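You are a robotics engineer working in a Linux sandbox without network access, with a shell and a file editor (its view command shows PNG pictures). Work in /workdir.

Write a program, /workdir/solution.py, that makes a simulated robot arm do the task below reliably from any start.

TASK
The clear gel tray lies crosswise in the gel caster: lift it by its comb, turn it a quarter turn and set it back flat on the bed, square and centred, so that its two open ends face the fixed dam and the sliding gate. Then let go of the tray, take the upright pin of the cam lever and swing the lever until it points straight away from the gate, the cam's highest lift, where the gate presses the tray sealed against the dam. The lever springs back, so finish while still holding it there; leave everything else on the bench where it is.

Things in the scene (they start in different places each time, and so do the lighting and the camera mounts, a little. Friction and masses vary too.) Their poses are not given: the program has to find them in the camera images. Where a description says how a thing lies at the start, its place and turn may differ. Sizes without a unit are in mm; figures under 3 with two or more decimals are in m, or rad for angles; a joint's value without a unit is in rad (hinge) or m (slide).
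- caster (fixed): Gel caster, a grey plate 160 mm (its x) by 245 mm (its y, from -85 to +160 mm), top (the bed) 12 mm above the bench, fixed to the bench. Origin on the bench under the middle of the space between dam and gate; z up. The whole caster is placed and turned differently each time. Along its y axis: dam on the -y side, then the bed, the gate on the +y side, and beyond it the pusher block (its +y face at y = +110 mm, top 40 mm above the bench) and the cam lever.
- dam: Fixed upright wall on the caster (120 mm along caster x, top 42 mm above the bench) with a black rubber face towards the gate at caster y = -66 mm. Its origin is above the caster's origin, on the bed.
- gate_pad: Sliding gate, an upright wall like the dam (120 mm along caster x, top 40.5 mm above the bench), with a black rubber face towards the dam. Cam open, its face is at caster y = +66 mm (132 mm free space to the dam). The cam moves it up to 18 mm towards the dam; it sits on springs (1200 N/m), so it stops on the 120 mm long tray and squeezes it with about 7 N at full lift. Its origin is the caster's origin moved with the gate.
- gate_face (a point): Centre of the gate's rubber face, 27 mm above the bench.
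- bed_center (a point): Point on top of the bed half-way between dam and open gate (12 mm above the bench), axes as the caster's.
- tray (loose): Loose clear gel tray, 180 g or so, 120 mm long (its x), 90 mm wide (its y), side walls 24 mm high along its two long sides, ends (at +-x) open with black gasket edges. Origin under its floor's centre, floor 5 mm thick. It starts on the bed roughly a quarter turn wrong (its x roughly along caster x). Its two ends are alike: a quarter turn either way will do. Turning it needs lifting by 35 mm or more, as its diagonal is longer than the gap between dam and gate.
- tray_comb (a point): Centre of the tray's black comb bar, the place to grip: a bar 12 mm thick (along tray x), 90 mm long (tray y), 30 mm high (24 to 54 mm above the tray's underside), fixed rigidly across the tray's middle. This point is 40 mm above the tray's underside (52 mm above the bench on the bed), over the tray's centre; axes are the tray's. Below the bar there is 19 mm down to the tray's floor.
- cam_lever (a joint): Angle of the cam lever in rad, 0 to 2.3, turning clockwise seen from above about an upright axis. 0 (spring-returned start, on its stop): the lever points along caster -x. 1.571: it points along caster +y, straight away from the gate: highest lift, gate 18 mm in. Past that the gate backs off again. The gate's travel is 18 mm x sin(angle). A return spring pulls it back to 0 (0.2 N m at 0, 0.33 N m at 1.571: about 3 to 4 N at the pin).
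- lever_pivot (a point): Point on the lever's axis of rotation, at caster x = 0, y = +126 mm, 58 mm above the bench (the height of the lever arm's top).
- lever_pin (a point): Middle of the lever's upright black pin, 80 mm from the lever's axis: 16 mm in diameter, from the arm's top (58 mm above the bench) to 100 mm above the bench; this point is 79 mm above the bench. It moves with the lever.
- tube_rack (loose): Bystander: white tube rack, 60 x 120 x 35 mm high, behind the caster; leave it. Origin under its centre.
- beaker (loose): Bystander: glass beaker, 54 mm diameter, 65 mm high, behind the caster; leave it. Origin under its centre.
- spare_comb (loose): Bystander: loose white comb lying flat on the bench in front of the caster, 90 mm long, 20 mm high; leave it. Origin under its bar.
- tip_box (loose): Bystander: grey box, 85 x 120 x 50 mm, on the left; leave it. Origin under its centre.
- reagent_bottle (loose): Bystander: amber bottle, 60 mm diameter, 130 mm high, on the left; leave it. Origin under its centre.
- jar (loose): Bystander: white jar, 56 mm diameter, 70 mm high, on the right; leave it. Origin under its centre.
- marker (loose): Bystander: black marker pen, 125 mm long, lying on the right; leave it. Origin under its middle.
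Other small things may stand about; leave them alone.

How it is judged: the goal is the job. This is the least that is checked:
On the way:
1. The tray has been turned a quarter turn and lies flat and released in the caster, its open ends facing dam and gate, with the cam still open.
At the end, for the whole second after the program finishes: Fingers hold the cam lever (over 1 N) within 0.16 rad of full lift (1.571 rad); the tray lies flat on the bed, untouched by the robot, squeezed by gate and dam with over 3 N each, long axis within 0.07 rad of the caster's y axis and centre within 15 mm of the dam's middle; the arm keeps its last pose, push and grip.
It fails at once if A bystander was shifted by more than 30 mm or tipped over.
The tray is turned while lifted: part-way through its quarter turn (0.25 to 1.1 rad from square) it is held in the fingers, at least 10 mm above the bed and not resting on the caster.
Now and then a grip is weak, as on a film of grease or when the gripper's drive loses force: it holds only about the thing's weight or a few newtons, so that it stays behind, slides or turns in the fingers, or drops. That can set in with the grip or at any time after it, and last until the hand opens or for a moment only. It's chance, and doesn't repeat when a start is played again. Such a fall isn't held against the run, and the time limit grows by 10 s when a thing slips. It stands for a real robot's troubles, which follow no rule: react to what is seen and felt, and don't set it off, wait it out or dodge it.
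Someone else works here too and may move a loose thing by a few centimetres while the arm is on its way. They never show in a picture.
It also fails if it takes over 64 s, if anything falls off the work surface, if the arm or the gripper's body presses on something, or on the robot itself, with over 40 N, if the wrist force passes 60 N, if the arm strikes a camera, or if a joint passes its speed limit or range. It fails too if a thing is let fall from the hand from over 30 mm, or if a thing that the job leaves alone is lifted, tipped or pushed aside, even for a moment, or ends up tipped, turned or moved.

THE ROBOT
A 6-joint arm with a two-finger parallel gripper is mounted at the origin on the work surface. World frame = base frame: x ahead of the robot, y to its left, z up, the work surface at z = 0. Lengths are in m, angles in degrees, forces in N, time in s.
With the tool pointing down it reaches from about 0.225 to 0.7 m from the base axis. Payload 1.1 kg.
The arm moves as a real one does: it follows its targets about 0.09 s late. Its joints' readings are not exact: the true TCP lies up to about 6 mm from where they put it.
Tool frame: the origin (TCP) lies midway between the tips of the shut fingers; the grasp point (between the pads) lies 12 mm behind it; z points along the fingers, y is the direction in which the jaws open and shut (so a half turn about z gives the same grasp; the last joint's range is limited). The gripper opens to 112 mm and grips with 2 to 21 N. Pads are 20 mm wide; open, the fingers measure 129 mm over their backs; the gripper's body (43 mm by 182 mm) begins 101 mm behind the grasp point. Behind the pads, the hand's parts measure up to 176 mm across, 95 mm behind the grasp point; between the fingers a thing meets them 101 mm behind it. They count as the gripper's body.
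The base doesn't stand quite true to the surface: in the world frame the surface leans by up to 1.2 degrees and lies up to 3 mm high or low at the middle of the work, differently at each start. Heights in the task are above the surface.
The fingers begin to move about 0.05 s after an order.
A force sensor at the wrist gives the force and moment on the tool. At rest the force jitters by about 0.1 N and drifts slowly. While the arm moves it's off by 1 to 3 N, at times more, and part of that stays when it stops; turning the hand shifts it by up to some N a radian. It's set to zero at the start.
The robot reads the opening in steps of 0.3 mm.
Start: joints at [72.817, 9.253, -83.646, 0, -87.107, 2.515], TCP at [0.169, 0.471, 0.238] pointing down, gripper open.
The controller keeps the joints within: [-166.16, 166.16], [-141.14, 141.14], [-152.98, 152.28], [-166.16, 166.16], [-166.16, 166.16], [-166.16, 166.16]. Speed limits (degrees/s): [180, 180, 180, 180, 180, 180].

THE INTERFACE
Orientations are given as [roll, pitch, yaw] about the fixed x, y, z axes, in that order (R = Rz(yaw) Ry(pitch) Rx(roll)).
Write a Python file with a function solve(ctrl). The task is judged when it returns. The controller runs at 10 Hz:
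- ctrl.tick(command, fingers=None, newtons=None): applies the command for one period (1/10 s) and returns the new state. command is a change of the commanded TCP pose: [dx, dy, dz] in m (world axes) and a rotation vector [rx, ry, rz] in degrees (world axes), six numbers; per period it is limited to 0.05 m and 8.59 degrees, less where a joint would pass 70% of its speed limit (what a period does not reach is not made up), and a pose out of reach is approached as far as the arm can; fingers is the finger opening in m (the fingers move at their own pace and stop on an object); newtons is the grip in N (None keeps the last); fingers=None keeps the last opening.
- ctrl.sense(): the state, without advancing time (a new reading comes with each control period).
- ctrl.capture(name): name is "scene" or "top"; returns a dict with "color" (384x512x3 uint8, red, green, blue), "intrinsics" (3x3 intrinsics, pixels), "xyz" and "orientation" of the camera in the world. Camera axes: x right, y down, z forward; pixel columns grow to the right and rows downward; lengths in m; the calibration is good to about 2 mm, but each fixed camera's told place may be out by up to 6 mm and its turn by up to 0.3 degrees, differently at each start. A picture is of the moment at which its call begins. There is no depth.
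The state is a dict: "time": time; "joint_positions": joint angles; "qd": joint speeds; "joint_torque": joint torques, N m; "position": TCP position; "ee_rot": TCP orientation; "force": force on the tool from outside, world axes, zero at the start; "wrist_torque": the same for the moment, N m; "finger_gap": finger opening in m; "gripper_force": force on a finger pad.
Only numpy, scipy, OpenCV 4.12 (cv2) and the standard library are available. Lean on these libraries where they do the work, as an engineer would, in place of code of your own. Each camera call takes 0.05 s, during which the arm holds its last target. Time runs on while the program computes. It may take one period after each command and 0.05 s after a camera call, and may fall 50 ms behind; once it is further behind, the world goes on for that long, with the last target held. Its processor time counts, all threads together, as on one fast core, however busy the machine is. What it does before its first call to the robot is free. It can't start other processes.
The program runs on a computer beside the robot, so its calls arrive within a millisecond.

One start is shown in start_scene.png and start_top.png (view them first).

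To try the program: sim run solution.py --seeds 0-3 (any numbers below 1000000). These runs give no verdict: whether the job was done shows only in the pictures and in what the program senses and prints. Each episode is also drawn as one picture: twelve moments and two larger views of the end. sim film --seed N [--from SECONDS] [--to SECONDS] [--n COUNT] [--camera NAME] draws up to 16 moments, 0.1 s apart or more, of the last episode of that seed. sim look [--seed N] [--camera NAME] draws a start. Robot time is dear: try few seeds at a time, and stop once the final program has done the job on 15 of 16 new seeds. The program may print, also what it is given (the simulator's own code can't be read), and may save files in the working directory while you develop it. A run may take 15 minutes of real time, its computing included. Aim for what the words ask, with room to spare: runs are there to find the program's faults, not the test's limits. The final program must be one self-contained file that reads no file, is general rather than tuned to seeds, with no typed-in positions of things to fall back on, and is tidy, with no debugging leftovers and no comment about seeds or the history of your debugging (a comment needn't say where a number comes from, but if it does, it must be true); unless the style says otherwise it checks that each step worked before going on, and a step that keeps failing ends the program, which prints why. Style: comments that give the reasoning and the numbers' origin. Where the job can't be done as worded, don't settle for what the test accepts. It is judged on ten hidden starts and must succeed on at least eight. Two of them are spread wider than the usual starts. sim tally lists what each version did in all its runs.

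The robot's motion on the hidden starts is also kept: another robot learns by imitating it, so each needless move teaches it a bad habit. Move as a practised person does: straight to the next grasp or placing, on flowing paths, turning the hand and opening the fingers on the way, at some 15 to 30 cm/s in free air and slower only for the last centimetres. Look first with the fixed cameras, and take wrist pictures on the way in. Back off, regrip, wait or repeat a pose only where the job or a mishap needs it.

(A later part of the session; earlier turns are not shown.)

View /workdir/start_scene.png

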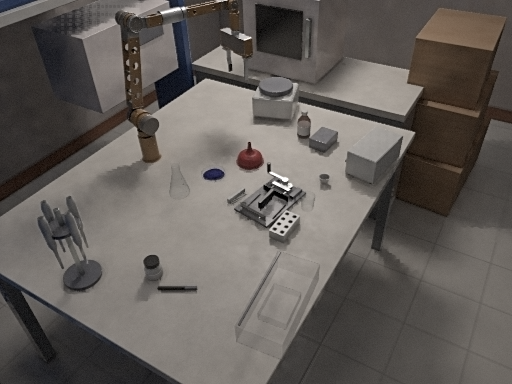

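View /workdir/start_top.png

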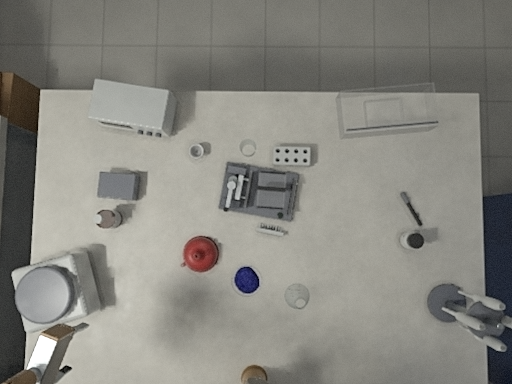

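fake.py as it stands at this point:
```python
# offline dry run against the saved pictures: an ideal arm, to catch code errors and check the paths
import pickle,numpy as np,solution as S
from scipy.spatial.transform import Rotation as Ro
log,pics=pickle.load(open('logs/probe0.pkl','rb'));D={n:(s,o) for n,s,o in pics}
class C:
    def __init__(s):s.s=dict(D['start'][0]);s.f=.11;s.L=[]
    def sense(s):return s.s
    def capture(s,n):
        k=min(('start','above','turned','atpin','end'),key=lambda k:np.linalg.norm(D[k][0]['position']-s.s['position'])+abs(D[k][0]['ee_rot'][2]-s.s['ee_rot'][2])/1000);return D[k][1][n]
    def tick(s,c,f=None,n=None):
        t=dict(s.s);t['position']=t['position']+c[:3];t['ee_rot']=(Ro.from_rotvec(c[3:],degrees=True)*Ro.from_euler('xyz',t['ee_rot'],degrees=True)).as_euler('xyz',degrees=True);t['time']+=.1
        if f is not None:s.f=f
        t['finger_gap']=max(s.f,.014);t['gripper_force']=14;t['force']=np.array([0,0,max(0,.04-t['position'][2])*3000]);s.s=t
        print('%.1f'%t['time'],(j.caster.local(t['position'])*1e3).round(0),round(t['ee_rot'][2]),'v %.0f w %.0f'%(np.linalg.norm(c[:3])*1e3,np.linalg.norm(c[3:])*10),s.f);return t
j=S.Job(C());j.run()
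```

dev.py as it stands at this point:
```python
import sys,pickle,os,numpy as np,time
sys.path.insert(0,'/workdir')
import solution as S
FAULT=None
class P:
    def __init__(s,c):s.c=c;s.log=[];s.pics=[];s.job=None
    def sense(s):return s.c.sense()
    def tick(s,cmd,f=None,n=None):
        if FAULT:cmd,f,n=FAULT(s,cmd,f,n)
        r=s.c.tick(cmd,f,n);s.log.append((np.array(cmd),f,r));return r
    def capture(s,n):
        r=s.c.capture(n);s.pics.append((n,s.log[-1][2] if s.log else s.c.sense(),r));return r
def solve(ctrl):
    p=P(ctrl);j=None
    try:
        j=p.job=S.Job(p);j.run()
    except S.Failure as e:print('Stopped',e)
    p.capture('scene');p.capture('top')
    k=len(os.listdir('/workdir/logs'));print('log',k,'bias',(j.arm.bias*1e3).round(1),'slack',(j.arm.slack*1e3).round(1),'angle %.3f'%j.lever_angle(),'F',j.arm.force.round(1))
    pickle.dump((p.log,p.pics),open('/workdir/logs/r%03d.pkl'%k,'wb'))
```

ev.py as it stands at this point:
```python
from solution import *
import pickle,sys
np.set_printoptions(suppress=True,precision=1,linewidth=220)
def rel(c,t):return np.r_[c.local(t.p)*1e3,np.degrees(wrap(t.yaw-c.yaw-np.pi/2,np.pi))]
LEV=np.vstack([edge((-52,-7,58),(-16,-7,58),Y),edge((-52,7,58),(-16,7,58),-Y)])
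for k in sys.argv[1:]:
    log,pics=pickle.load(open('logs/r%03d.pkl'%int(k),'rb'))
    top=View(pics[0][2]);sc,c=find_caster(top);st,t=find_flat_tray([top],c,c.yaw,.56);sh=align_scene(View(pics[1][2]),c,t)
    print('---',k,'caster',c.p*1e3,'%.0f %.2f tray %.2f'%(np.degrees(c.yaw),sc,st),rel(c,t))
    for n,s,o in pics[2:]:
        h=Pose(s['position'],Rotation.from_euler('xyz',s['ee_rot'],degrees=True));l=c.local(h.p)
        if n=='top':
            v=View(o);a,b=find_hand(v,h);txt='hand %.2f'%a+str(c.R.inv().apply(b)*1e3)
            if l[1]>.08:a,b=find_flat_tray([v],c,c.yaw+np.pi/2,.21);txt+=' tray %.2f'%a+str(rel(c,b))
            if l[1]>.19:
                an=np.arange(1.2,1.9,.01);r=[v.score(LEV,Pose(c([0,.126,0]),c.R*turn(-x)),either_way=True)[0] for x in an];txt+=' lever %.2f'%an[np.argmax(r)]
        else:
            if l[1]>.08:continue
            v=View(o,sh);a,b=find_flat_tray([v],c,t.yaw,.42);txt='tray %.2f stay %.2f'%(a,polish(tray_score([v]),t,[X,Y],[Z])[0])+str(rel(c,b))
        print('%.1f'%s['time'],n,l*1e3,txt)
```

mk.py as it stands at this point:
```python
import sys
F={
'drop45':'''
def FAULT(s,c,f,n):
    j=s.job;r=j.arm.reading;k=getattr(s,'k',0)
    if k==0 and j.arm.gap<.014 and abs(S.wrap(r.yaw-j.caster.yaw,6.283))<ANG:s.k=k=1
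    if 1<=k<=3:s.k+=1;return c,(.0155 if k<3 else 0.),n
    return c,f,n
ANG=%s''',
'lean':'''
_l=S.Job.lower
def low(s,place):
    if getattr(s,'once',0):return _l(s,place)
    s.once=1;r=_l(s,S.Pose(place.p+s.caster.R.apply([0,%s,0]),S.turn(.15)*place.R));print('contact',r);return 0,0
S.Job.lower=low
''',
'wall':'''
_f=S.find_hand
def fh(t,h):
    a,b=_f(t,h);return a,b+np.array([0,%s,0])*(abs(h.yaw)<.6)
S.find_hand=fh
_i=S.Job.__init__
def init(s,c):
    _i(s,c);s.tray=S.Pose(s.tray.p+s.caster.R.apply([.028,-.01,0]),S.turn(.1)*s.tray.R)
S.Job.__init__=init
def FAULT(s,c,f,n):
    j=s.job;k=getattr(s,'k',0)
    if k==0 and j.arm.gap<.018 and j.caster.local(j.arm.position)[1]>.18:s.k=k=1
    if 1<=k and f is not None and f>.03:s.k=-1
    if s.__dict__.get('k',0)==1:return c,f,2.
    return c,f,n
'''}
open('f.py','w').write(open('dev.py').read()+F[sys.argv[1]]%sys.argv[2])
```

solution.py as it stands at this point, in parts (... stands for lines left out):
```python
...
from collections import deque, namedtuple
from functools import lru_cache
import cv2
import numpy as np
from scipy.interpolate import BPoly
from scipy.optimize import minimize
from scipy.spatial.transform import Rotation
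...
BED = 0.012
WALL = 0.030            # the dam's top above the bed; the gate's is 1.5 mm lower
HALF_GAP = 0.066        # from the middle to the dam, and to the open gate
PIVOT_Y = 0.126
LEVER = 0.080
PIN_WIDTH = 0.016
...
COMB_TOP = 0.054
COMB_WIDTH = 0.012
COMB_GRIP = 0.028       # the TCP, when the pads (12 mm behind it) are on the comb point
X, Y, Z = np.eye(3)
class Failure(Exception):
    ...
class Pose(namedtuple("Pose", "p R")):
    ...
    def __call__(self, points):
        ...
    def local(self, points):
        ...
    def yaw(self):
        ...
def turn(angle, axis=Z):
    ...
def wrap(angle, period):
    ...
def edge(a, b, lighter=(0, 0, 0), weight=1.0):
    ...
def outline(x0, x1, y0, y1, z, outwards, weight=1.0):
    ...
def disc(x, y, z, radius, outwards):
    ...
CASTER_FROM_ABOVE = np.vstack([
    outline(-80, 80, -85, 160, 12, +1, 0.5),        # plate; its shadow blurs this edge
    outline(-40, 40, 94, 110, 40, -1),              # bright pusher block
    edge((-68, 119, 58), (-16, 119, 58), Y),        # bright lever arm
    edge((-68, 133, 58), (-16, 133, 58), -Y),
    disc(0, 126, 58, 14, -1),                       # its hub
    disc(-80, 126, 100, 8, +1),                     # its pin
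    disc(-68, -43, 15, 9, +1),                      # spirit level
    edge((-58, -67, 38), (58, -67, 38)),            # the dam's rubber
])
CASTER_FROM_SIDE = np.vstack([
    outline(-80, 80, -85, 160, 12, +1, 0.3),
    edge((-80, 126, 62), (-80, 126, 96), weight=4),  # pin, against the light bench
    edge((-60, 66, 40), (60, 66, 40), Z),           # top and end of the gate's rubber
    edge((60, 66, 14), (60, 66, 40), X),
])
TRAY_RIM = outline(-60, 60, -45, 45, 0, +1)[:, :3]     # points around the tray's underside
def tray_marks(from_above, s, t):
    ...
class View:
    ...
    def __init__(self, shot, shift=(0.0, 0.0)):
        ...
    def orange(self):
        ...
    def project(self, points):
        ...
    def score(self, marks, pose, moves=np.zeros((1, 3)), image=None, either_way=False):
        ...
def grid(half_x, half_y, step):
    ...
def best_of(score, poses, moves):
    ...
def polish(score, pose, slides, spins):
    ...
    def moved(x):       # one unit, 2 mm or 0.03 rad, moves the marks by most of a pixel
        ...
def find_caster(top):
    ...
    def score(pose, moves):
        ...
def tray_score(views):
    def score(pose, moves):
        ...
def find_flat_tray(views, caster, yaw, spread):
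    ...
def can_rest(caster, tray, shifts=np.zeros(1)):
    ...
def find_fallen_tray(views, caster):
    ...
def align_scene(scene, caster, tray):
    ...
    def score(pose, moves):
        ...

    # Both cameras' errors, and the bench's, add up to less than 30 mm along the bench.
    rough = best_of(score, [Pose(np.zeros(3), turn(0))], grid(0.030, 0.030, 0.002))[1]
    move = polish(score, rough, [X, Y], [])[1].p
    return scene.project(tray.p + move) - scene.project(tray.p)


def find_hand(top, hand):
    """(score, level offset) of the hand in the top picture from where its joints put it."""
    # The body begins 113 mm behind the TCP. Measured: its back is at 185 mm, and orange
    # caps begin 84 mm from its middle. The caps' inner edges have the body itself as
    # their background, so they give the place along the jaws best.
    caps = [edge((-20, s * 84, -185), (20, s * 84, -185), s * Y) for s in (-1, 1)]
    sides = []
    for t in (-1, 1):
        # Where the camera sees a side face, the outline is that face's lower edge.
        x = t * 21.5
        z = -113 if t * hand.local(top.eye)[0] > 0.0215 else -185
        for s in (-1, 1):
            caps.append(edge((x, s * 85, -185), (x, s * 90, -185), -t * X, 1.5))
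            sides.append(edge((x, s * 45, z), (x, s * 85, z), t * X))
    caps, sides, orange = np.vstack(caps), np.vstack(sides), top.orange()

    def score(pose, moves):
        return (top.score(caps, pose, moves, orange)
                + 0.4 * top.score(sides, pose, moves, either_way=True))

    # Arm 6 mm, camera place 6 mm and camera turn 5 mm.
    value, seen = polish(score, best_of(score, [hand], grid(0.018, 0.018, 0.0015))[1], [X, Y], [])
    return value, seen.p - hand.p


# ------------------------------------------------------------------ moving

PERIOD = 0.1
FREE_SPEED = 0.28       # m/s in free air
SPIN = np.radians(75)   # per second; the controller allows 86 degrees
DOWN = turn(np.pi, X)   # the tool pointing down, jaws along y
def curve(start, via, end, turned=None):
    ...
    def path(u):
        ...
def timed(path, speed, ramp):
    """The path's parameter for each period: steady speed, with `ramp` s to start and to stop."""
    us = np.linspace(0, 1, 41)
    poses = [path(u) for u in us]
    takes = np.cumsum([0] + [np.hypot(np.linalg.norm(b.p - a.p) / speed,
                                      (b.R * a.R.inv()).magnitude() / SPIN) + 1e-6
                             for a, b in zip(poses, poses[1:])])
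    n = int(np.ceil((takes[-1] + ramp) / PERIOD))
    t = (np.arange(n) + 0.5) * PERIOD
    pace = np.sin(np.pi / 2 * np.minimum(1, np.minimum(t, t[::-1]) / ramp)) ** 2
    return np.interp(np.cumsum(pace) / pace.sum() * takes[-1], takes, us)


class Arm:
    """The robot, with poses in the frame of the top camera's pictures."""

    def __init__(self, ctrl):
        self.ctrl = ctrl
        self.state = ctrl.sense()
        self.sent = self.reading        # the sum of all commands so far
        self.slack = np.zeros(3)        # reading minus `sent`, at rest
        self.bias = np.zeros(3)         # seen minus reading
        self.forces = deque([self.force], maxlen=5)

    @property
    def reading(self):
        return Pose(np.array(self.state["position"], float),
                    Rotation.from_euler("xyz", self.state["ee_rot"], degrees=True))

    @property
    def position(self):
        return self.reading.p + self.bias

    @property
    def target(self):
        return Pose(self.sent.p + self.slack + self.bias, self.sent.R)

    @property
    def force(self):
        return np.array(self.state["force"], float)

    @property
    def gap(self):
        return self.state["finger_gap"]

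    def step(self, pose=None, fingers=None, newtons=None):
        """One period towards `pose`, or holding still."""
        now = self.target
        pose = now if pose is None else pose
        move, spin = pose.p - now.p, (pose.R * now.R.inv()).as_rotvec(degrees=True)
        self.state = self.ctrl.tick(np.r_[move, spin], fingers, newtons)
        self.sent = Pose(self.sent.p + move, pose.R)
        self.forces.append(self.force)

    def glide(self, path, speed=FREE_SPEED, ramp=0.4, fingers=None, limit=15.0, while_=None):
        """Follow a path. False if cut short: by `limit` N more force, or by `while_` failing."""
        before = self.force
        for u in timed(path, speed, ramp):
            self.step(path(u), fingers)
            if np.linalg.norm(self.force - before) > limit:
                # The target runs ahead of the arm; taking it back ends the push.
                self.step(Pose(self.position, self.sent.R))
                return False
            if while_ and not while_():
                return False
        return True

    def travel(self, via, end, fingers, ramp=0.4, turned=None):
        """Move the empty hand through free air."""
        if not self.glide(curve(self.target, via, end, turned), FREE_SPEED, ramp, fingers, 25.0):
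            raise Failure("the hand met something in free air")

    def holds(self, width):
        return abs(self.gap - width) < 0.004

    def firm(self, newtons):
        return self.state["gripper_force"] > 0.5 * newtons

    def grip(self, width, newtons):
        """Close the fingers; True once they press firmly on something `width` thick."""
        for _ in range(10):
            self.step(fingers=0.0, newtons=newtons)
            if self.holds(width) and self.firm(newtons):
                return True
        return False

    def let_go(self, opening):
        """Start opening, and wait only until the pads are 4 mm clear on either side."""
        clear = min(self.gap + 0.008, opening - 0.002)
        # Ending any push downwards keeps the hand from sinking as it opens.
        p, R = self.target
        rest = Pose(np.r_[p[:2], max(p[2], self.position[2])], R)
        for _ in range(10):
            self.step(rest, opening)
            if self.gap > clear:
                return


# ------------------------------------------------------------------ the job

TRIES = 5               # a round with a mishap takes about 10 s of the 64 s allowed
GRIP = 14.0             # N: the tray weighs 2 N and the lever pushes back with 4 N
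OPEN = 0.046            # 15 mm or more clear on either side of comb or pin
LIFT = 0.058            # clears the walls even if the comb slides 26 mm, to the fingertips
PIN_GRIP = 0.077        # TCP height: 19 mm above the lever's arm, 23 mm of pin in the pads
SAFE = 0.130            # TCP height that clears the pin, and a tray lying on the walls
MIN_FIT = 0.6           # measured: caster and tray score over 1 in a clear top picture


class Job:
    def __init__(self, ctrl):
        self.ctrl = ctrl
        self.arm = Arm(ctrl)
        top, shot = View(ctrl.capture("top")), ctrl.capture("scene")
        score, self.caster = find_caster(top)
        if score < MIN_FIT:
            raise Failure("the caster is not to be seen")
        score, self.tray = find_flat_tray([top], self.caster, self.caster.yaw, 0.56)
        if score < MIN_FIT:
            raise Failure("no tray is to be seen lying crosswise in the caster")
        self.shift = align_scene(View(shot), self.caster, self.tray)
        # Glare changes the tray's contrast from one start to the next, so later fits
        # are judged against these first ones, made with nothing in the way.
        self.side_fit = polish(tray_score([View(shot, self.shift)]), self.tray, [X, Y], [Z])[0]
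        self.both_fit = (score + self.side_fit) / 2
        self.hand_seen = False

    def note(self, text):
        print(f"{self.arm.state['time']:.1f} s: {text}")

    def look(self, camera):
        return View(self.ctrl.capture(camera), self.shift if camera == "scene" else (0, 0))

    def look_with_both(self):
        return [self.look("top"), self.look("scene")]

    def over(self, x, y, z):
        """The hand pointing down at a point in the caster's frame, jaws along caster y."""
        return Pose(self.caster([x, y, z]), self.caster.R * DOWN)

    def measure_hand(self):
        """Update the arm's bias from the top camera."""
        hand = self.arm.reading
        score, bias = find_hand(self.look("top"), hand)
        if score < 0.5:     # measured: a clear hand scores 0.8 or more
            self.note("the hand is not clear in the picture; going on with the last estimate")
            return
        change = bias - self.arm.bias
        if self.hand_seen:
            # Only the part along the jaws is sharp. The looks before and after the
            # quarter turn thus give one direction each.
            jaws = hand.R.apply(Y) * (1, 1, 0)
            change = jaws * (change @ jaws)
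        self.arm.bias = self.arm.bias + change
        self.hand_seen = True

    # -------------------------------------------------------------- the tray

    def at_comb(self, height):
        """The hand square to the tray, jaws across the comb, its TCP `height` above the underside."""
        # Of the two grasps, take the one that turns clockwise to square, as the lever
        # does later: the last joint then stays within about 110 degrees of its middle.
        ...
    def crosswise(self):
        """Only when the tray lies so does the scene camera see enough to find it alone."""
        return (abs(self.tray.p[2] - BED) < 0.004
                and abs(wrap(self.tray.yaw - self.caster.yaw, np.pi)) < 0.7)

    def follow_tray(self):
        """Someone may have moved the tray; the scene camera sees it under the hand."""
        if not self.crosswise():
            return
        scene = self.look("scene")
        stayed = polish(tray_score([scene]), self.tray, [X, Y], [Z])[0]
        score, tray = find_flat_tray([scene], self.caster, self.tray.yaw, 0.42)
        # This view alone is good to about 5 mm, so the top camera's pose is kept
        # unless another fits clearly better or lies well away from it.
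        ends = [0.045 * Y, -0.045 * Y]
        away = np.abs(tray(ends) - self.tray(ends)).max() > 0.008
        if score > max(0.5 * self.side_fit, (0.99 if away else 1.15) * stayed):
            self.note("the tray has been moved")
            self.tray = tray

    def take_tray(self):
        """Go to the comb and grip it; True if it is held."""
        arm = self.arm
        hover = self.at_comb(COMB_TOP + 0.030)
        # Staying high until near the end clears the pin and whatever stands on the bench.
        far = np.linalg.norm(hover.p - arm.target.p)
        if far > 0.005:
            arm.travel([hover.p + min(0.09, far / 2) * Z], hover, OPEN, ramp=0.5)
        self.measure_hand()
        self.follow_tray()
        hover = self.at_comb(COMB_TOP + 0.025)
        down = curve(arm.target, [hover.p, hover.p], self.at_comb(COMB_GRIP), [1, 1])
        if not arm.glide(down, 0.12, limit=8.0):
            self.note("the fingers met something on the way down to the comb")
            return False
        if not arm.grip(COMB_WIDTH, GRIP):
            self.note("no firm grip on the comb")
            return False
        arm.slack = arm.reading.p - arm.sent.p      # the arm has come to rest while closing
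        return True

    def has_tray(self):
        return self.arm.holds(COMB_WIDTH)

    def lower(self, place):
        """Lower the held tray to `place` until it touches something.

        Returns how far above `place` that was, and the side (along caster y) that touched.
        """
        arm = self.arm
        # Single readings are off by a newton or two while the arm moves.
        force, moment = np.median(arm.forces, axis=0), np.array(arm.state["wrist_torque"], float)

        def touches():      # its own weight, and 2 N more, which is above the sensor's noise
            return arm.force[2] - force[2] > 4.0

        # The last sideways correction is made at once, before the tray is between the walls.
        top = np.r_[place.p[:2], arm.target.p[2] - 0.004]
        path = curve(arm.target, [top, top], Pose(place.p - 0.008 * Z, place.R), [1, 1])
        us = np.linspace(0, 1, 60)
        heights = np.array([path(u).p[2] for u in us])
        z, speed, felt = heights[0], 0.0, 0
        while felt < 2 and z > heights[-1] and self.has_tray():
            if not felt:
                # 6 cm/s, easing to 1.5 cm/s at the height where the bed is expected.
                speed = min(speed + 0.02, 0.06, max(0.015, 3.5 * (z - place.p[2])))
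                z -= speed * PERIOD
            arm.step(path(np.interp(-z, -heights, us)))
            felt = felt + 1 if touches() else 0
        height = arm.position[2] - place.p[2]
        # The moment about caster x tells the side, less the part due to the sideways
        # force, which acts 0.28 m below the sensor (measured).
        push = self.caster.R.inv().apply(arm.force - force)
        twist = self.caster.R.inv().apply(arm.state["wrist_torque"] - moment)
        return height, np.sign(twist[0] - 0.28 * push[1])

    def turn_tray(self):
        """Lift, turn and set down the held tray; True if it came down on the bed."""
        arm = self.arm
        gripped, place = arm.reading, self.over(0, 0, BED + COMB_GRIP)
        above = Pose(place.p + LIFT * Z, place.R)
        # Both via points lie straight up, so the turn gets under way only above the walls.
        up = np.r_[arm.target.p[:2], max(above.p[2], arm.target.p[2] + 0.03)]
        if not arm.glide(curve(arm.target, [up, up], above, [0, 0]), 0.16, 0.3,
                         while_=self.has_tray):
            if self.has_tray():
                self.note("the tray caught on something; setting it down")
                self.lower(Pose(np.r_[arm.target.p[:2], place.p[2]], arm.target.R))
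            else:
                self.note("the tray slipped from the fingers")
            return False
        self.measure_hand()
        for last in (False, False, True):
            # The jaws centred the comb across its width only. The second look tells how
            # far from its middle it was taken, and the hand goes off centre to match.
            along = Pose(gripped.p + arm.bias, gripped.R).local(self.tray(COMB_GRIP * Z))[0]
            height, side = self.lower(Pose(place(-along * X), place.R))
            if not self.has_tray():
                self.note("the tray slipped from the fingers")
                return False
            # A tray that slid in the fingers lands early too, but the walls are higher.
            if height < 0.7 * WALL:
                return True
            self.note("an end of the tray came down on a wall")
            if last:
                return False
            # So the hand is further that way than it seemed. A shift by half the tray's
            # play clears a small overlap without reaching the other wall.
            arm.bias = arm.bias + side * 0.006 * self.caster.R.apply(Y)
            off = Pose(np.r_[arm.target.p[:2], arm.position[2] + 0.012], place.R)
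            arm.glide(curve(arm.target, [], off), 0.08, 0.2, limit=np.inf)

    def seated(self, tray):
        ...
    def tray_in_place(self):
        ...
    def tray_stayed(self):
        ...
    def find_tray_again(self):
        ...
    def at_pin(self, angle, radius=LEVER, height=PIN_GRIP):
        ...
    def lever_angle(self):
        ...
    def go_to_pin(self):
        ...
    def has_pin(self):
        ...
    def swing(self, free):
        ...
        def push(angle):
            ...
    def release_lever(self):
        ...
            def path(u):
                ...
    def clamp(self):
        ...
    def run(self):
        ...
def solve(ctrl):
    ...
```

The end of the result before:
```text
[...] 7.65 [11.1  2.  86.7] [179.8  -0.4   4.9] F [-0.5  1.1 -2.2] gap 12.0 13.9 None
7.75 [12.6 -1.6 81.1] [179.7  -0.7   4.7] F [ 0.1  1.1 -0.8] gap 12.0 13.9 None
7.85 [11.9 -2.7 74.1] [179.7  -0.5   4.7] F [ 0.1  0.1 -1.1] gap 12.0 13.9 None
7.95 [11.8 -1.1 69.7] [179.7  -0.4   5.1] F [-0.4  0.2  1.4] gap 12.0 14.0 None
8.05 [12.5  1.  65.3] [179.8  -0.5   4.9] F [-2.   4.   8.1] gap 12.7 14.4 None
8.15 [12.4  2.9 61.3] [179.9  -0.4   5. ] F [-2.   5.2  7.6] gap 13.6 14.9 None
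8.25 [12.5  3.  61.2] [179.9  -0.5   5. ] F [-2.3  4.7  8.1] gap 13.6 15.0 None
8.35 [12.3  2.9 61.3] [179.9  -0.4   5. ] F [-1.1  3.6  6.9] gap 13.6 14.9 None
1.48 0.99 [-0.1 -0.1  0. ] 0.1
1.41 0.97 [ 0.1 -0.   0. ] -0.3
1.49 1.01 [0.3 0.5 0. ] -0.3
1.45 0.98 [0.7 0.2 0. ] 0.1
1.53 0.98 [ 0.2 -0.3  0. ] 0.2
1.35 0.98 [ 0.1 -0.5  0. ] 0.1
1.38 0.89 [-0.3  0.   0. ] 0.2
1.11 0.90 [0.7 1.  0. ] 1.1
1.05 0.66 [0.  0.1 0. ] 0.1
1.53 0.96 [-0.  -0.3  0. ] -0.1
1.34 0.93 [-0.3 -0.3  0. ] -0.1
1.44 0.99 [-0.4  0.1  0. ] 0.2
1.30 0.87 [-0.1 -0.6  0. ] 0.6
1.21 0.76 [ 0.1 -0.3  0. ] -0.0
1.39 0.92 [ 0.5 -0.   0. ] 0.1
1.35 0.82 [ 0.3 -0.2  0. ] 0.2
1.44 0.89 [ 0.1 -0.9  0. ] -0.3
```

```bash
cd /workdir; python3 - <<'E'
s=open('solution.py').read()
def rep(a,b):
    global s
    assert s.count(a)==1,a
    s=s.replace(a,b)
rep('''def find_hand(top, hand):
    """(score, level offset) of the hand in the top picture from where its joints put it."""''','''def find_hand(top, hand, within):
    """(score, level offset) of the hand in the top picture, searching around `hand`."""''')
rep('''    # Arm 6 mm, camera place 6 mm and camera turn 5 mm.
''','')
rep("grid(0.018, 0.018, 0.0015)","grid(within, within, 0.0015)")
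a=s.index("    def measure_hand"); b=s.index("    # -------------------------------------------------------------- the tray")
s=s[:a]+'''    def measure_hand(self, within, directions):
        """Correct the arm's bias from the top camera, along the given level directions."""
        arm = self.arm
        score, offset = find_hand(self.look("top"), Pose(arm.position, arm.reading.R), within)
        if score < MIN_FIT:
            self.note("the hand is not clear in the picture; going on with the last estimate")
        else:
            arm.bias = arm.bias + sum(d * (offset @ d) for d in directions)

'''+s[b:]
rep("        self.hand_seen = False\n","")
rep("MIN_FIT = 0.6           # measured: caster and tray score over 1 in a clear top picture","MIN_FIT = 0.5           # measured: a thing in clear view from above scores 0.9 to 1.6")
rep('''        if not self.crosswise():
            return
''','')
rep('''        self.measure_hand()
        self.follow_tray()
''','''        if self.crosswise():
            # The errors may add up: arm 6 mm, camera's place 6 mm, camera's turn 5 mm.
            self.measure_hand(0.018, [X, Y])
            self.follow_tray()
''')
rep('''        self.measure_hand()
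        for last''','''        # The hand is seen to a millimetre or two along its jaws, but only to about 4 mm
        # across them. The jaws now lie along the tight direction, so it is measured again.
        self.measure_hand(0.0075, [self.caster.R.apply(Y)])
        for last''')
rep('''"""Only when the tray lies so does the scene camera see enough to find it alone."""''','''"""Whether the tray lies flat and across the caster, so that no wall hides its gaskets."""''')
rep('''        return self.arm.holds(COMB_WIDTH)
''','''        # A wider gap counts too: a tray that has twisted in the fingers must not be let fall.
        return self.arm.gap > COMB_WIDTH - 0.004
''')
rep('''        return abs(self.gap - width) < 0.004
''','''        """Whether the gap fits a thing `width` thick, which may sit a little askew."""
        return width - 0.004 < self.gap < width + 0.006
''')
rep('''        for _ in range(10):
            self.step(fingers=0.0, newtons=newtons)
            if self.holds(width) and self.firm(newtons):
                return True
        return False
''','''        gaps = []
        while len(gaps) < 15:
            self.step(fingers=0.0, newtons=newtons)
            gaps.append(self.gap)
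            if self.holds(width) and self.firm(newtons):
                return True
            if len(gaps) > 3 and gaps[-3] - gaps[-1] < 0.001:     # the fingers have stopped
                break
        return False
''')
rep('''        z, speed, felt = heights[0], 0.0, 0
''','''        z, speed, felt, height = heights[0], 0.0, 0, heights[0] - place.p[2]
''')
rep('''            if not felt:
''','''            if not felt:
                height = arm.position[2] - place.p[2]
''')
rep('''            felt = felt + 1 if touches() else 0
        height = arm.position[2] - place.p[2]
''','''            felt = felt + 1 if touches() else 0     # twice running, so as not to trust a spike
''')
rep("Returns how far above `place` that was, and the side (along caster y) that touched.","Returns its last free height above `place`, and the side (along caster y) that touched.")
rep("height < 0.7 * WALL","height < 0.75 * WALL")
open('solution.py','w').write(s)
E
sed -i 's/find_hand(v,h)/find_hand(v,h,.018)/' ev.py; sed -i 's/def fh(t,h):/def fh(t,h,w):/; s/a,b=_f(t,h)/a,b=_f(t,h,w)/' mk.py
python3 fake.py | tail -1; sed -n '/^# ---* moving/,$p' solution.py; awk 'length>100' solution.py
```

```bash
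cd /workdir; sim run dev.py --seeds 100-103; python3 ev.py 9 10 11 12
```

```text
12.2 s: done: the tray is clamped and the lever is held
# ------------------------------------------------------------------ moving

PERIOD = 0.1
FREE_SPEED = 0.28       # m/s in free air
SPIN = np.radians(75)   # per second; the controller allows 86 degrees
DOWN = turn(np.pi, X)   # the tool pointing down, jaws along y


def curve(start, via, end, turned=None):
    """A Bezier path of poses, as a function on 0..1, drawn towards the points `via`.

    `turned` gives the share of the hand's turn that belongs to each via point.
    """
    points = np.array([start.p, *via, end.p])
    shares = np.linspace(0, 1, len(points)) if turned is None else [0, *turned, 1]
    bezier = BPoly(np.column_stack([points, shares])[:, None], [0, 1])
    whole_turn = (end.R * start.R.inv()).as_rotvec()

    def path(u):
        *p, share = bezier(u)
        return Pose(np.array(p), Rotation.from_rotvec(share * whole_turn) * start.R)
    return path


def timed(path, speed, ramp):
    """The path's parameter for each period: steady speed, with `ramp` s to start and to stop."""
    us = np.linspace(0, 1, 41)
    poses = [path(u) for u in us]
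    takes = np.cumsum([0] + [np.hypot(np.linalg.norm(b.p - a.p) / speed,
                                      (b.R * a.R.inv()).magnitude() / SPIN) + 1e-6
                             for a, b in zip(poses, poses[1:])])
    n = int(np.ceil((takes[-1] + ramp) / PERIOD))
    t = (np.arange(n) + 0.5) * PERIOD
    pace = np.sin(np.pi / 2 * np.minimum(1, np.minimum(t, t[::-1]) / ramp)) ** 2
    return np.interp(np.cumsum(pace) / pace.sum() * takes[-1], takes, us)


class Arm:
    """The robot, with poses in the frame of the top camera's pictures."""

    def __init__(self, ctrl):
        self.ctrl = ctrl
        self.state = ctrl.sense()
        self.sent = self.reading        # the sum of all commands so far
        self.slack = np.zeros(3)        # reading minus `sent`, at rest
        self.bias = np.zeros(3)         # seen minus reading
        self.forces = deque([self.force], maxlen=5)

    @property
    def reading(self):
        return Pose(np.array(self.state["position"], float),
                    Rotation.from_euler("xyz", self.state["ee_rot"], degrees=True))

    @property
    def position(self):
        return self.reading.p + self.bias

    @property
    def target(self):
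        return Pose(self.sent.p + self.slack + self.bias, self.sent.R)

    @property
    def force(self):
        return np.array(self.state["force"], float)

    @property
    def gap(self):
        return self.state["finger_gap"]

    def step(self, pose=None, fingers=None, newtons=None):
        """One period towards `pose`, or holding still."""
        now = self.target
        pose = now if pose is None else pose
        move, spin = pose.p - now.p, (pose.R * now.R.inv()).as_rotvec(degrees=True)
        self.state = self.ctrl.tick(np.r_[move, spin], fingers, newtons)
        self.sent = Pose(self.sent.p + move, pose.R)
        self.forces.append(self.force)

    def glide(self, path, speed=FREE_SPEED, ramp=0.4, fingers=None, limit=15.0, while_=None):
        """Follow a path. False if cut short: by `limit` N more force, or by `while_` failing."""
        before = self.force
        for u in timed(path, speed, ramp):
            self.step(path(u), fingers)
            if np.linalg.norm(self.force - before) > limit:
                # The target runs ahead of the arm; taking it back ends the push.
                self.step(Pose(self.position, self.sent.R))
                return False
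            if while_ and not while_():
                return False
        return True

    def travel(self, via, end, fingers, ramp=0.4, turned=None):
        """Move the empty hand through free air."""
        if not self.glide(curve(self.target, via, end, turned), FREE_SPEED, ramp, fingers, 25.0):
            raise Failure("the hand met something in free air")

    def holds(self, width):
        """Whether the gap fits a thing `width` thick, which may sit a little askew."""
        return width - 0.004 < self.gap < width + 0.006

    def firm(self, newtons):
        return self.state["gripper_force"] > 0.5 * newtons

    def grip(self, width, newtons):
        """Close the fingers; True once they press firmly on something `width` thick."""
        gaps = []
        while len(gaps) < 15:
            self.step(fingers=0.0, newtons=newtons)
            gaps.append(self.gap)
            if self.holds(width) and self.firm(newtons):
                return True
            if len(gaps) > 3 and gaps[-3] - gaps[-1] < 0.001:     # the fingers have stopped
                break
        return False

    def let_go(self, opening):
        """Start opening, and wait only until the pads are 4 mm clear on either side."""
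        clear = min(self.gap + 0.008, opening - 0.002)
        # Ending any push downwards keeps the hand from sinking as it opens.
        p, R = self.target
        rest = Pose(np.r_[p[:2], max(p[2], self.position[2])], R)
        for _ in range(10):
            self.step(rest, opening)
            if self.gap > clear:
                return


# ------------------------------------------------------------------ the job

TRIES = 5               # a round with a mishap takes about 10 s of the 64 s allowed
GRIP = 14.0             # N: the tray weighs 2 N and the lever pushes back with 4 N
OPEN = 0.046            # 15 mm or more clear on either side of comb or pin
LIFT = 0.058            # clears the walls even if the comb slides 26 mm, to the fingertips
PIN_GRIP = 0.077        # TCP height: 19 mm above the lever's arm, 23 mm of pin in the pads
SAFE = 0.130            # TCP height that clears the pin, and a tray lying on the walls
MIN_FIT = 0.5           # measured: a thing in clear view from above scores 0.9 to 1.6


class Job:
    def __init__(self, ctrl):
        self.ctrl = ctrl
        self.arm = Arm(ctrl)
        top, shot = View(ctrl.capture("top")), ctrl.capture("scene")
        score, self.caster = find_caster(top)
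        if score < MIN_FIT:
            raise Failure("the caster is not to be seen")
        score, self.tray = find_flat_tray([top], self.caster, self.caster.yaw, 0.56)
        if score < MIN_FIT:
            raise Failure("no tray is to be seen lying crosswise in the caster")
        self.shift = align_scene(View(shot), self.caster, self.tray)
        # Glare changes the tray's contrast from one start to the next, so later fits
        # are judged against these first ones, made with nothing in the way.
        self.side_fit = polish(tray_score([View(shot, self.shift)]), self.tray, [X, Y], [Z])[0]
        self.both_fit = (score + self.side_fit) / 2

    def note(self, text):
        print(f"{self.arm.state['time']:.1f} s: {text}")

    def look(self, camera):
        return View(self.ctrl.capture(camera), self.shift if camera == "scene" else (0, 0))

    def look_with_both(self):
        return [self.look("top"), self.look("scene")]

    def over(self, x, y, z):
        """The hand pointing down at a point in the caster's frame, jaws along caster y."""
        return Pose(self.caster([x, y, z]), self.caster.R * DOWN)

    def measure_hand(self, within, directions):
        """Correct the arm's bias from the top camera, along the given level directions."""
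        arm = self.arm
        score, offset = find_hand(self.look("top"), Pose(arm.position, arm.reading.R), within)
        if score < MIN_FIT:
            self.note("the hand is not clear in the picture; going on with the last estimate")
        else:
            arm.bias = arm.bias + sum(d * (offset @ d) for d in directions)

    # -------------------------------------------------------------- the tray

    def at_comb(self, height):
        """The hand square to the tray, jaws across the comb, its TCP `height` above the underside."""
        # Of the two grasps, take the one that turns clockwise to square, as the lever
        # does later: the last joint then stays within about 110 degrees of its middle.
        yaw = wrap(self.tray.yaw + np.pi / 2 - self.caster.yaw - 0.7, np.pi) + 0.7
        half_turns = round((self.caster.yaw + yaw - self.tray.yaw - np.pi / 2) / np.pi)
        return Pose(self.tray(height * Z), self.tray.R * turn((half_turns + 0.5) * np.pi) * DOWN)

    def crosswise(self):
        """Whether the tray lies flat and across the caster, so that no wall hides its gaskets."""
        return (abs(self.tray.p[2] - BED) < 0.004
                and abs(wrap(self.tray.yaw - self.caster.yaw, np.pi)) < 0.7)

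    def follow_tray(self):
        """Someone may have moved the tray; the scene camera sees it under the hand."""
        scene = self.look("scene")
        stayed = polish(tray_score([scene]), self.tray, [X, Y], [Z])[0]
        score, tray = find_flat_tray([scene], self.caster, self.tray.yaw, 0.42)
        # This view alone is good to about 5 mm, so the top camera's pose is kept
        # unless another fits clearly better or lies well away from it.
        ends = [0.045 * Y, -0.045 * Y]
        away = np.abs(tray(ends) - self.tray(ends)).max() > 0.008
        if score > max(0.5 * self.side_fit, (0.99 if away else 1.15) * stayed):
            self.note("the tray has been moved")
            self.tray = tray

    def take_tray(self):
        """Go to the comb and grip it; True if it is held."""
        arm = self.arm
        hover = self.at_comb(COMB_TOP + 0.030)
        # Staying high until near the end clears the pin and whatever stands on the bench.
        far = np.linalg.norm(hover.p - arm.target.p)
        if far > 0.005:
            arm.travel([hover.p + min(0.09, far / 2) * Z], hover, OPEN, ramp=0.5)
        if self.crosswise():
            # The errors may add up: arm 6 mm, camera's place 6 mm, camera's turn 5 mm.
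            self.measure_hand(0.018, [X, Y])
            self.follow_tray()
        hover = self.at_comb(COMB_TOP + 0.025)
        down = curve(arm.target, [hover.p, hover.p], self.at_comb(COMB_GRIP), [1, 1])
        if not arm.glide(down, 0.12, limit=8.0):
            self.note("the fingers met something on the way down to the comb")
            return False
        if not arm.grip(COMB_WIDTH, GRIP):
            self.note("no firm grip on the comb")
            return False
        arm.slack = arm.reading.p - arm.sent.p      # the arm has come to rest while closing
        return True

    def has_tray(self):
        # A wider gap counts too: a tray that has twisted in the fingers must not be let fall.
        return self.arm.gap > COMB_WIDTH - 0.004

    def lower(self, place):
        """Lower the held tray to `place` until it touches something.

        Returns its last free height above `place`, and the side (along caster y) that touched.
        """
        arm = self.arm
        # Single readings are off by a newton or two while the arm moves.
        force, moment = np.median(arm.forces, axis=0), np.array(arm.state["wrist_torque"], float)

        def touches():      # its own weight, and 2 N more, which is above the sensor's noise
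            return arm.force[2] - force[2] > 4.0

        # The last sideways correction is made at once, before the tray is between the walls.
        top = np.r_[place.p[:2], arm.target.p[2] - 0.004]
        path = curve(arm.target, [top, top], Pose(place.p - 0.008 * Z, place.R), [1, 1])
        us = np.linspace(0, 1, 60)
        heights = np.array([path(u).p[2] for u in us])
        z, speed, felt, height = heights[0], 0.0, 0, heights[0] - place.p[2]
        while felt < 2 and z > heights[-1] and self.has_tray():
            if not felt:
                height = arm.position[2] - place.p[2]
                # 6 cm/s, easing to 1.5 cm/s at the height where the bed is expected.
                speed = min(speed + 0.02, 0.06, max(0.015, 3.5 * (z - place.p[2])))
                z -= speed * PERIOD
            arm.step(path(np.interp(-z, -heights, us)))
            felt = felt + 1 if touches() else 0     # twice running, so as not to trust a spike
        # The moment about caster x tells the side, less the part due to the sideways
        # force, which acts 0.28 m below the sensor (measured).
        push = self.caster.R.inv().apply(arm.force - force)
        twist = self.caster.R.inv().apply(arm.state["wrist_torque"] - moment)
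        return height, np.sign(twist[0] - 0.28 * push[1])

    def turn_tray(self):
        """Lift, turn and set down the held tray; True if it came down on the bed."""
        arm = self.arm
        gripped, place = arm.reading, self.over(0, 0, BED + COMB_GRIP)
        above = Pose(place.p + LIFT * Z, place.R)
        # Both via points lie straight up, so the turn gets under way only above the walls.
        up = np.r_[arm.target.p[:2], max(above.p[2], arm.target.p[2] + 0.03)]
        if not arm.glide(curve(arm.target, [up, up], above, [0, 0]), 0.16, 0.3,
                         while_=self.has_tray):
            if self.has_tray():
                self.note("the tray caught on something; setting it down")
                self.lower(Pose(np.r_[arm.target.p[:2], place.p[2]], arm.target.R))
            else:
                self.note("the tray slipped from the fingers")
            return False
        # The hand is seen to a millimetre or two along its jaws, but only to about 4 mm
        # across them. The jaws now lie along the tight direction, so it is measured again.
        self.measure_hand(0.0075, [self.caster.R.apply(Y)])
        for last in (False, False, True):
            # The jaws centred the comb across its width only. The second look tells how
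            # far from its middle it was taken, and the hand goes off centre to match.
            along = Pose(gripped.p + arm.bias, gripped.R).local(self.tray(COMB_GRIP * Z))[0]
            height, side = self.lower(Pose(place(-along * X), place.R))
            if not self.has_tray():
                self.note("the tray slipped from the fingers")
                return False
            # A tray that slid in the fingers lands early too, but the walls are higher.
            if height < 0.75 * WALL:
                return True
            self.note("an end of the tray came down on a wall")
            if last:
                return False
            # So the hand is further that way than it seemed. A shift by half the tray's
            # play clears a small overlap without reaching the other wall.
            arm.bias = arm.bias + side * 0.006 * self.caster.R.apply(Y)
            off = Pose(np.r_[arm.target.p[:2], arm.position[2] + 0.012], place.R)
            arm.glide(curve(arm.target, [], off), 0.08, 0.2, limit=np.inf)

    def seated(self, tray):
        """Whether the tray is flat, square and centred between dam and gate."""
        x, y, z = self.caster.local(tray.p)
        askew = wrap(tray.yaw - self.caster.yaw - np.pi / 2, np.pi)
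        # The task allows 15 mm and 0.07 rad; against the dam, the tray is 6 mm off in y.
        return (abs(x) < 0.012 and abs(y) < 0.011 and abs(z - BED) < 0.006
                and abs(askew) < 0.07 and tray.R.apply(Z)[2] > np.cos(0.1))

    def tray_in_place(self):
        """A quick look from the lever. The hand and the walls hide part of the tray from there."""
        score, tray = find_flat_tray(self.look_with_both(), self.caster,
                                     self.caster.yaw + np.pi / 2, 0.14)
        return score > 0.5 * self.both_fit and self.seated(tray)

    def tray_stayed(self):
        """After a failed grip: if the hand has barely turned, the tray may lie as it did."""
        arm, hover = self.arm, self.at_comb(COMB_TOP + 0.030)
        if not self.crosswise() or abs(wrap(arm.target.yaw - hover.yaw, np.pi)) > 0.2:
            return False
        arm.travel([], hover, OPEN, ramp=0.2)
        score, tray = find_flat_tray([self.look("scene")], self.caster, self.tray.yaw, 0.21)
        return score > 0.75 * self.side_fit and np.linalg.norm(tray.p - self.tray.p) < 0.012

    def find_tray_again(self):
        """Step aside, and find out with both cameras how the tray lies."""
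        arm = self.arm
        # Beyond the lever, neither hand nor forearm hides the bed from the top camera.
        aside = self.over(-LEVER, PIVOT_Y + 0.05, SAFE)
        # Leaving along the fingers' own line does not drag the comb.
        up = arm.target.p - (SAFE + 0.02 - arm.target.p[2]) * arm.target.R.apply(Z)
        arm.travel([up, up], aside, OPEN, turned=[0, 0.5])
        score, self.tray = find_fallen_tray(self.look_with_both(), self.caster)
        if score < 0.5 * self.both_fit:
            raise Failure("the tray is no longer to be seen in the caster")

    # -------------------------------------------------------------- the lever

    def at_pin(self, angle, radius=LEVER, height=PIN_GRIP):
        """The hand at the pin with the lever at `angle`.

        The jaws stay across the lever, so that a pad's face drives the pin, not friction.
        """
        p = self.caster([-radius * np.cos(angle), PIVOT_Y + radius * np.sin(angle), height])
        # Measured: pointing down, the arm is fully stretched at 0.80 m, and the wrist
        # is 0.31 m above the TCP. Close to that, the hand leans out to gain reach.
        reach = np.hypot(*p[:2])
        lean = turn(max(0.0, reach - 0.77) / 0.31, np.cross(p, Z) / reach)
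        return Pose(p, lean * self.caster.R * turn(-angle) * DOWN)

    def lever_angle(self):
        x, y, _ = self.caster.local(self.arm.position)
        return np.arctan2(y - PIVOT_Y, -x)

    def go_to_pin(self):
        """One arch: up off the comb, over the gate and down around the pin."""
        arm, pin = self.arm, self.at_pin(0)
        here, high = arm.target.p, SAFE + 0.02
        up, over = np.r_[here[:2], high], np.r_[pin.p[:2], high]
        path = curve(arm.target, [up, over, over], pin, [0, 1, 1])
        return arm.glide(path, 0.22, 0.5, OPEN, limit=10.0)

    def has_pin(self):
        return self.arm.holds(PIN_WIDTH)

    def swing(self, free):
        """Swing the gripped lever to full lift; `free` is the force read before gripping."""
        arm = self.arm
        radius, height = LEVER, PIN_GRIP

        def push(angle):
            # The pin's circle is fixed, so the hand gives way across it, by 0.15 mm a
            # period for each newton over the sensor's noise (the arm has 1 to 3 N/mm).
            nonlocal radius, height
            force, at = self.caster.R.inv().apply(arm.force - free), self.lever_angle()
            across = np.array([force @ (-np.cos(at), np.sin(at), 0), force[2]])
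            give = 0.00015 * (across - np.clip(across, -1.5, 1.5))
            radius = np.clip(radius + give[0], LEVER - 0.004, LEVER + 0.004)
            height = np.clip(height + give[1], PIN_GRIP - 0.006, PIN_GRIP + 0.006)
            arm.step(self.at_pin(angle, radius, height))
            return self.has_pin() and np.linalg.norm(force) < 30

        # Measured: the return spring holds the arm about 0.05 rad behind its target.
        goal = np.pi / 2 + 0.045
        for u in timed(lambda u: self.at_pin(u * goal), 0.16, 0.4):
            if not push(u * goal):
                return False
        for settled in range(12):
            error = np.pi / 2 - self.lever_angle()
            if settled >= 2:
                if abs(error) < 0.04:
                    return True
                goal += np.clip(0.4 * error, -0.03, 0.03)
            if not push(goal):
                return False
        return False

    def release_lever(self):
        """Let the lever back to its stop gently if it is still in the hand, and open."""
        arm, angle = self.arm, self.lever_angle()
        if arm.gap > PIN_WIDTH / 2 and angle > 0.1:
            start = arm.target
            offset = start.p - self.at_pin(angle).p

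            def path(u):
                pose = self.at_pin(angle * (1 - u))
                return Pose(pose.p + offset * (1 - u), pose.R)
            arm.glide(path, 0.16, limit=30.0)
        arm.let_go(OPEN)

    def clamp(self):
        """From around the pin, bring the lever to full lift; True if the tray is then in place."""
        arm = self.arm
        for _ in range(TRIES):
            free = arm.force
            if arm.grip(PIN_WIDTH, GRIP) and self.swing(free):
                in_place = self.tray_in_place()
                arm.step()      # for a fresh reading of the grip
                if self.has_pin() and arm.firm(GRIP):
                    return in_place
            self.note("the pin is not held firmly; taking it again")
            lost = arm.gap < PIN_WIDTH / 2
            self.release_lever()
            if lost and not self.go_to_pin():
                break
        raise Failure("the lever could not be held at full lift")

    # -------------------------------------------------------------- in order

    def run(self):
        for _ in range(TRIES):
            # True only after a mishap, when a clear look has found the tray in its place.
            seen_seated = self.seated(self.tray)
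            if not seen_seated:
                landed = self.take_tray() and self.turn_tray()
                self.arm.let_go(OPEN)
                if not landed:
                    if not self.tray_stayed():
                        self.find_tray_again()
                    continue
            if not self.go_to_pin():
                self.note("the fingers met something on the way to the pin")
            elif not (seen_seated or self.tray_in_place()):
                self.note("the tray does not lie as it should")
            elif self.clamp():
                self.note("done: the tray is clamped and the lever is held")
                return
            else:
                self.note("the tray is out of place under the gate")
                self.release_lever()
            self.find_tray_again()
        raise Failure("the tray could not be seated and clamped")


def solve(ctrl):
    try:
        Job(ctrl).run()
    except Failure as failure:
        print("Stopped:", failure)
        self.rays = Rotation.from_euler("xyz", shot["orientation"], degrees=True).as_matrix() @ lens.T
        """The hand square to the tray, jaws across the comb, its TCP `height` above the underside."""
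```

```text
seed 100: ran (14.37 s, 0.12 s of it while the program computed)
  peaks (forces smoothed over 0.04 s; joint_speed as a share of its limit): {'wrist_N': 17.71, 'joint_speed': 0.41}
  printed:
    13.0 s: done: the tray is clamped and the lever is held
    log 12 bias [ -2.6 -12.2   0. ] slack [ 1.6 -2.5  1.8] angle 1.578 F [-3.1  0.8 -5.9]
seed 101: ran (14.15 s, 0.1 s of it while the program computed)
  peaks (forces smoothed over 0.04 s; joint_speed as a share of its limit): {'wrist_N': 5.45, 'joint_speed': 0.42}
  printed:
    12.8 s: done: the tray is clamped and the lever is held
    log 9 bias [-1.9 -3.7  0. ] slack [-0.3 -0.9  2. ] angle 1.571 F [-2.8 -4.5  0.9]
seed 102: ran (14.45 s, 0.1 s of it while the program computed)
  peaks (forces smoothed over 0.04 s; joint_speed as a share of its limit): {'wrist_N': 7.03, 'joint_speed': 0.41}
  printed:
    3.4 s: the tray has been moved
    13.1 s: done: the tray is clamped and the lever is held
    log 11 bias [ 4.2 -0.6  0. ] slack [ 1.8 -1.4  0.2] angle 1.584 F [-4.1 -1.7 -0.3]
seed 103: ran (14.65 s, 0.1 s of it while the program computed)
  peaks (forces smoothed over 0.04 s; joint_speed as a share of its limit): {'wrist_N': 5.42, 'joint_speed': 0.42}
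  printed:
    13.2 s: done: the tray is clamped and the lever is held
    log 10 bias [-0.8  5.   0. ] slack [-0.2 -1.   1.9] angle 1.570 F [-4.9 -2.4 -0.7]
seed 100 drawn, picture: /workdir/pics/film_25_100.png
seed 101 drawn, picture: /workdir/pics/film_25_101.png
seed 102 drawn, picture: /workdir/pics/film_25_102.png
seed 103 drawn, picture: /workdir/pics/film_25_103.png
4 run
--- 9 caster [ 536.7 -149.6    0. ] 4 1.49 tray 1.31 [-4.8  1.8 12.  86.7]
3.4 top [ -4.4  -0.3 100.2] hand 1.11[-2.1 -3.3  0. ]
3.4 scene [ -4.4  -0.3 100.2] tray 1.31 stay 1.33[-5.2  7.5 12.  86. ]
6.5 top [ 2.4  3.5 98.1] hand 1.14[-0.5 -3.6  0. ]
9.9 top [-75.6 130.   79.8] hand 0.74[-1.6 -3.4  0. ] tray 1.08[ 1.5  2.1 12.  -0.7]
12.6 top [  2.1 205.3  77.8] hand 1.18[ 0.1 -2.3  0. ] tray 1.23[ 2.4 -8.2 12.  -0.5] lever 1.60
12.8 top [  2.1 205.3  77.8] hand 1.17[-0.2 -2.4  0. ] tray 1.24[ 2.6 -8.3 12.  -0.3] lever 1.59
--- 10 caster [ 686.1 -112.8    0. ] 13 1.34 tray 1.30 [  7.2  -4.4  12.  -87.6]
3.7 top [ 5.1 -7.1 99.1] hand 1.15[0.4 2.4 0. ]
3.7 scene [ 5.1 -7.1 99.1] tray 1.01 stay 1.02[  6.9   1.   12.  -88.4]
6.9 top [-0.1 -3.8 97.5] hand 1.02[0.3 5.  0. ]
10.4 top [-79.3 121.   80.4] hand 0.89[-0.5  6.1  0. ] tray 1.36[-1.6  2.3 12.  -0.4]
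13.1 top [ -1.6 198.4  78.2] hand 1.28[0.7 6.  0. ] tray 1.49[-2.3 -7.6 12.  -0.6] lever 1.55
13.2 top [ -0.5 198.4  78.3] hand 1.27[1.4 6.1 0. ] tray 1.47[-2.5 -7.7 12.  -0.5] lever 1.55
--- 11 caster [ 498.4 -146.1    0. ] -6 1.40 tray 1.18 [  4.   -1.7  12.  -89.5]
3.4 top [ 6.4 -5.  99.5] hand 1.11[4.2 1.  0. ]
3.4 scene [ 6.4 -5.  99.5] tray 1.17 stay 1.16[ 3.5  6.4 12.  89.6]
6.6 top [-3.1 -1.6 96.8] hand 0.88[3.6 0.  0. ]
10.2 top [-83.  126.3  79.7] hand 0.81[2.7 1.5 0. ] tray 0.93[-10.9   3.4  12.   -0.2]
12.8 top [ -3.8 204.2  78.2] hand 0.97[4.7 2.2 0. ] tray 1.24[-11.3  -7.4  12.   -0.3] lever 1.57
13.1 top [ -3.2 204.3  78.3] hand 0.96[5.1 2.2 0. ] tray 1.22[-11.1  -7.4  12.   -0.1] lever 1.58
--- 12 caster [ 584.7 -123.8    0. ] -14 1.27 tray 1.15 [ 10.1   0.4  12.  -81.6]
3.5 top [12.1 -2.9 99.7] hand 0.98[  0.5 -12.6   0. ]
3.5 scene [12.1 -2.9 99.7] tray 1.45 stay 1.45[  8.6   4.1  12.  -83.2]
6.9 top [ 0.2 14.1 98.3] hand 1.04[  0.2 -12.3   0. ]
10.2 top [-81.3 142.   79.4] hand 0.79[  1.1 -11.3   0. ] tray 1.08[ 0.7  1.8 12.  -0.7]
12.8 top [ -0.3 219.   76.4] hand 1.09[  1.6 -11.3   0. ] tray 1.36[ 0.8 -6.5 12.  -0.3] lever 1.55
13.0 top [  0.1 219.   76.5] hand 1.01[  1.5 -11.5   0. ] tray 1.30[ 0.8 -6.5 12.  -0. ] lever 1.56
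```

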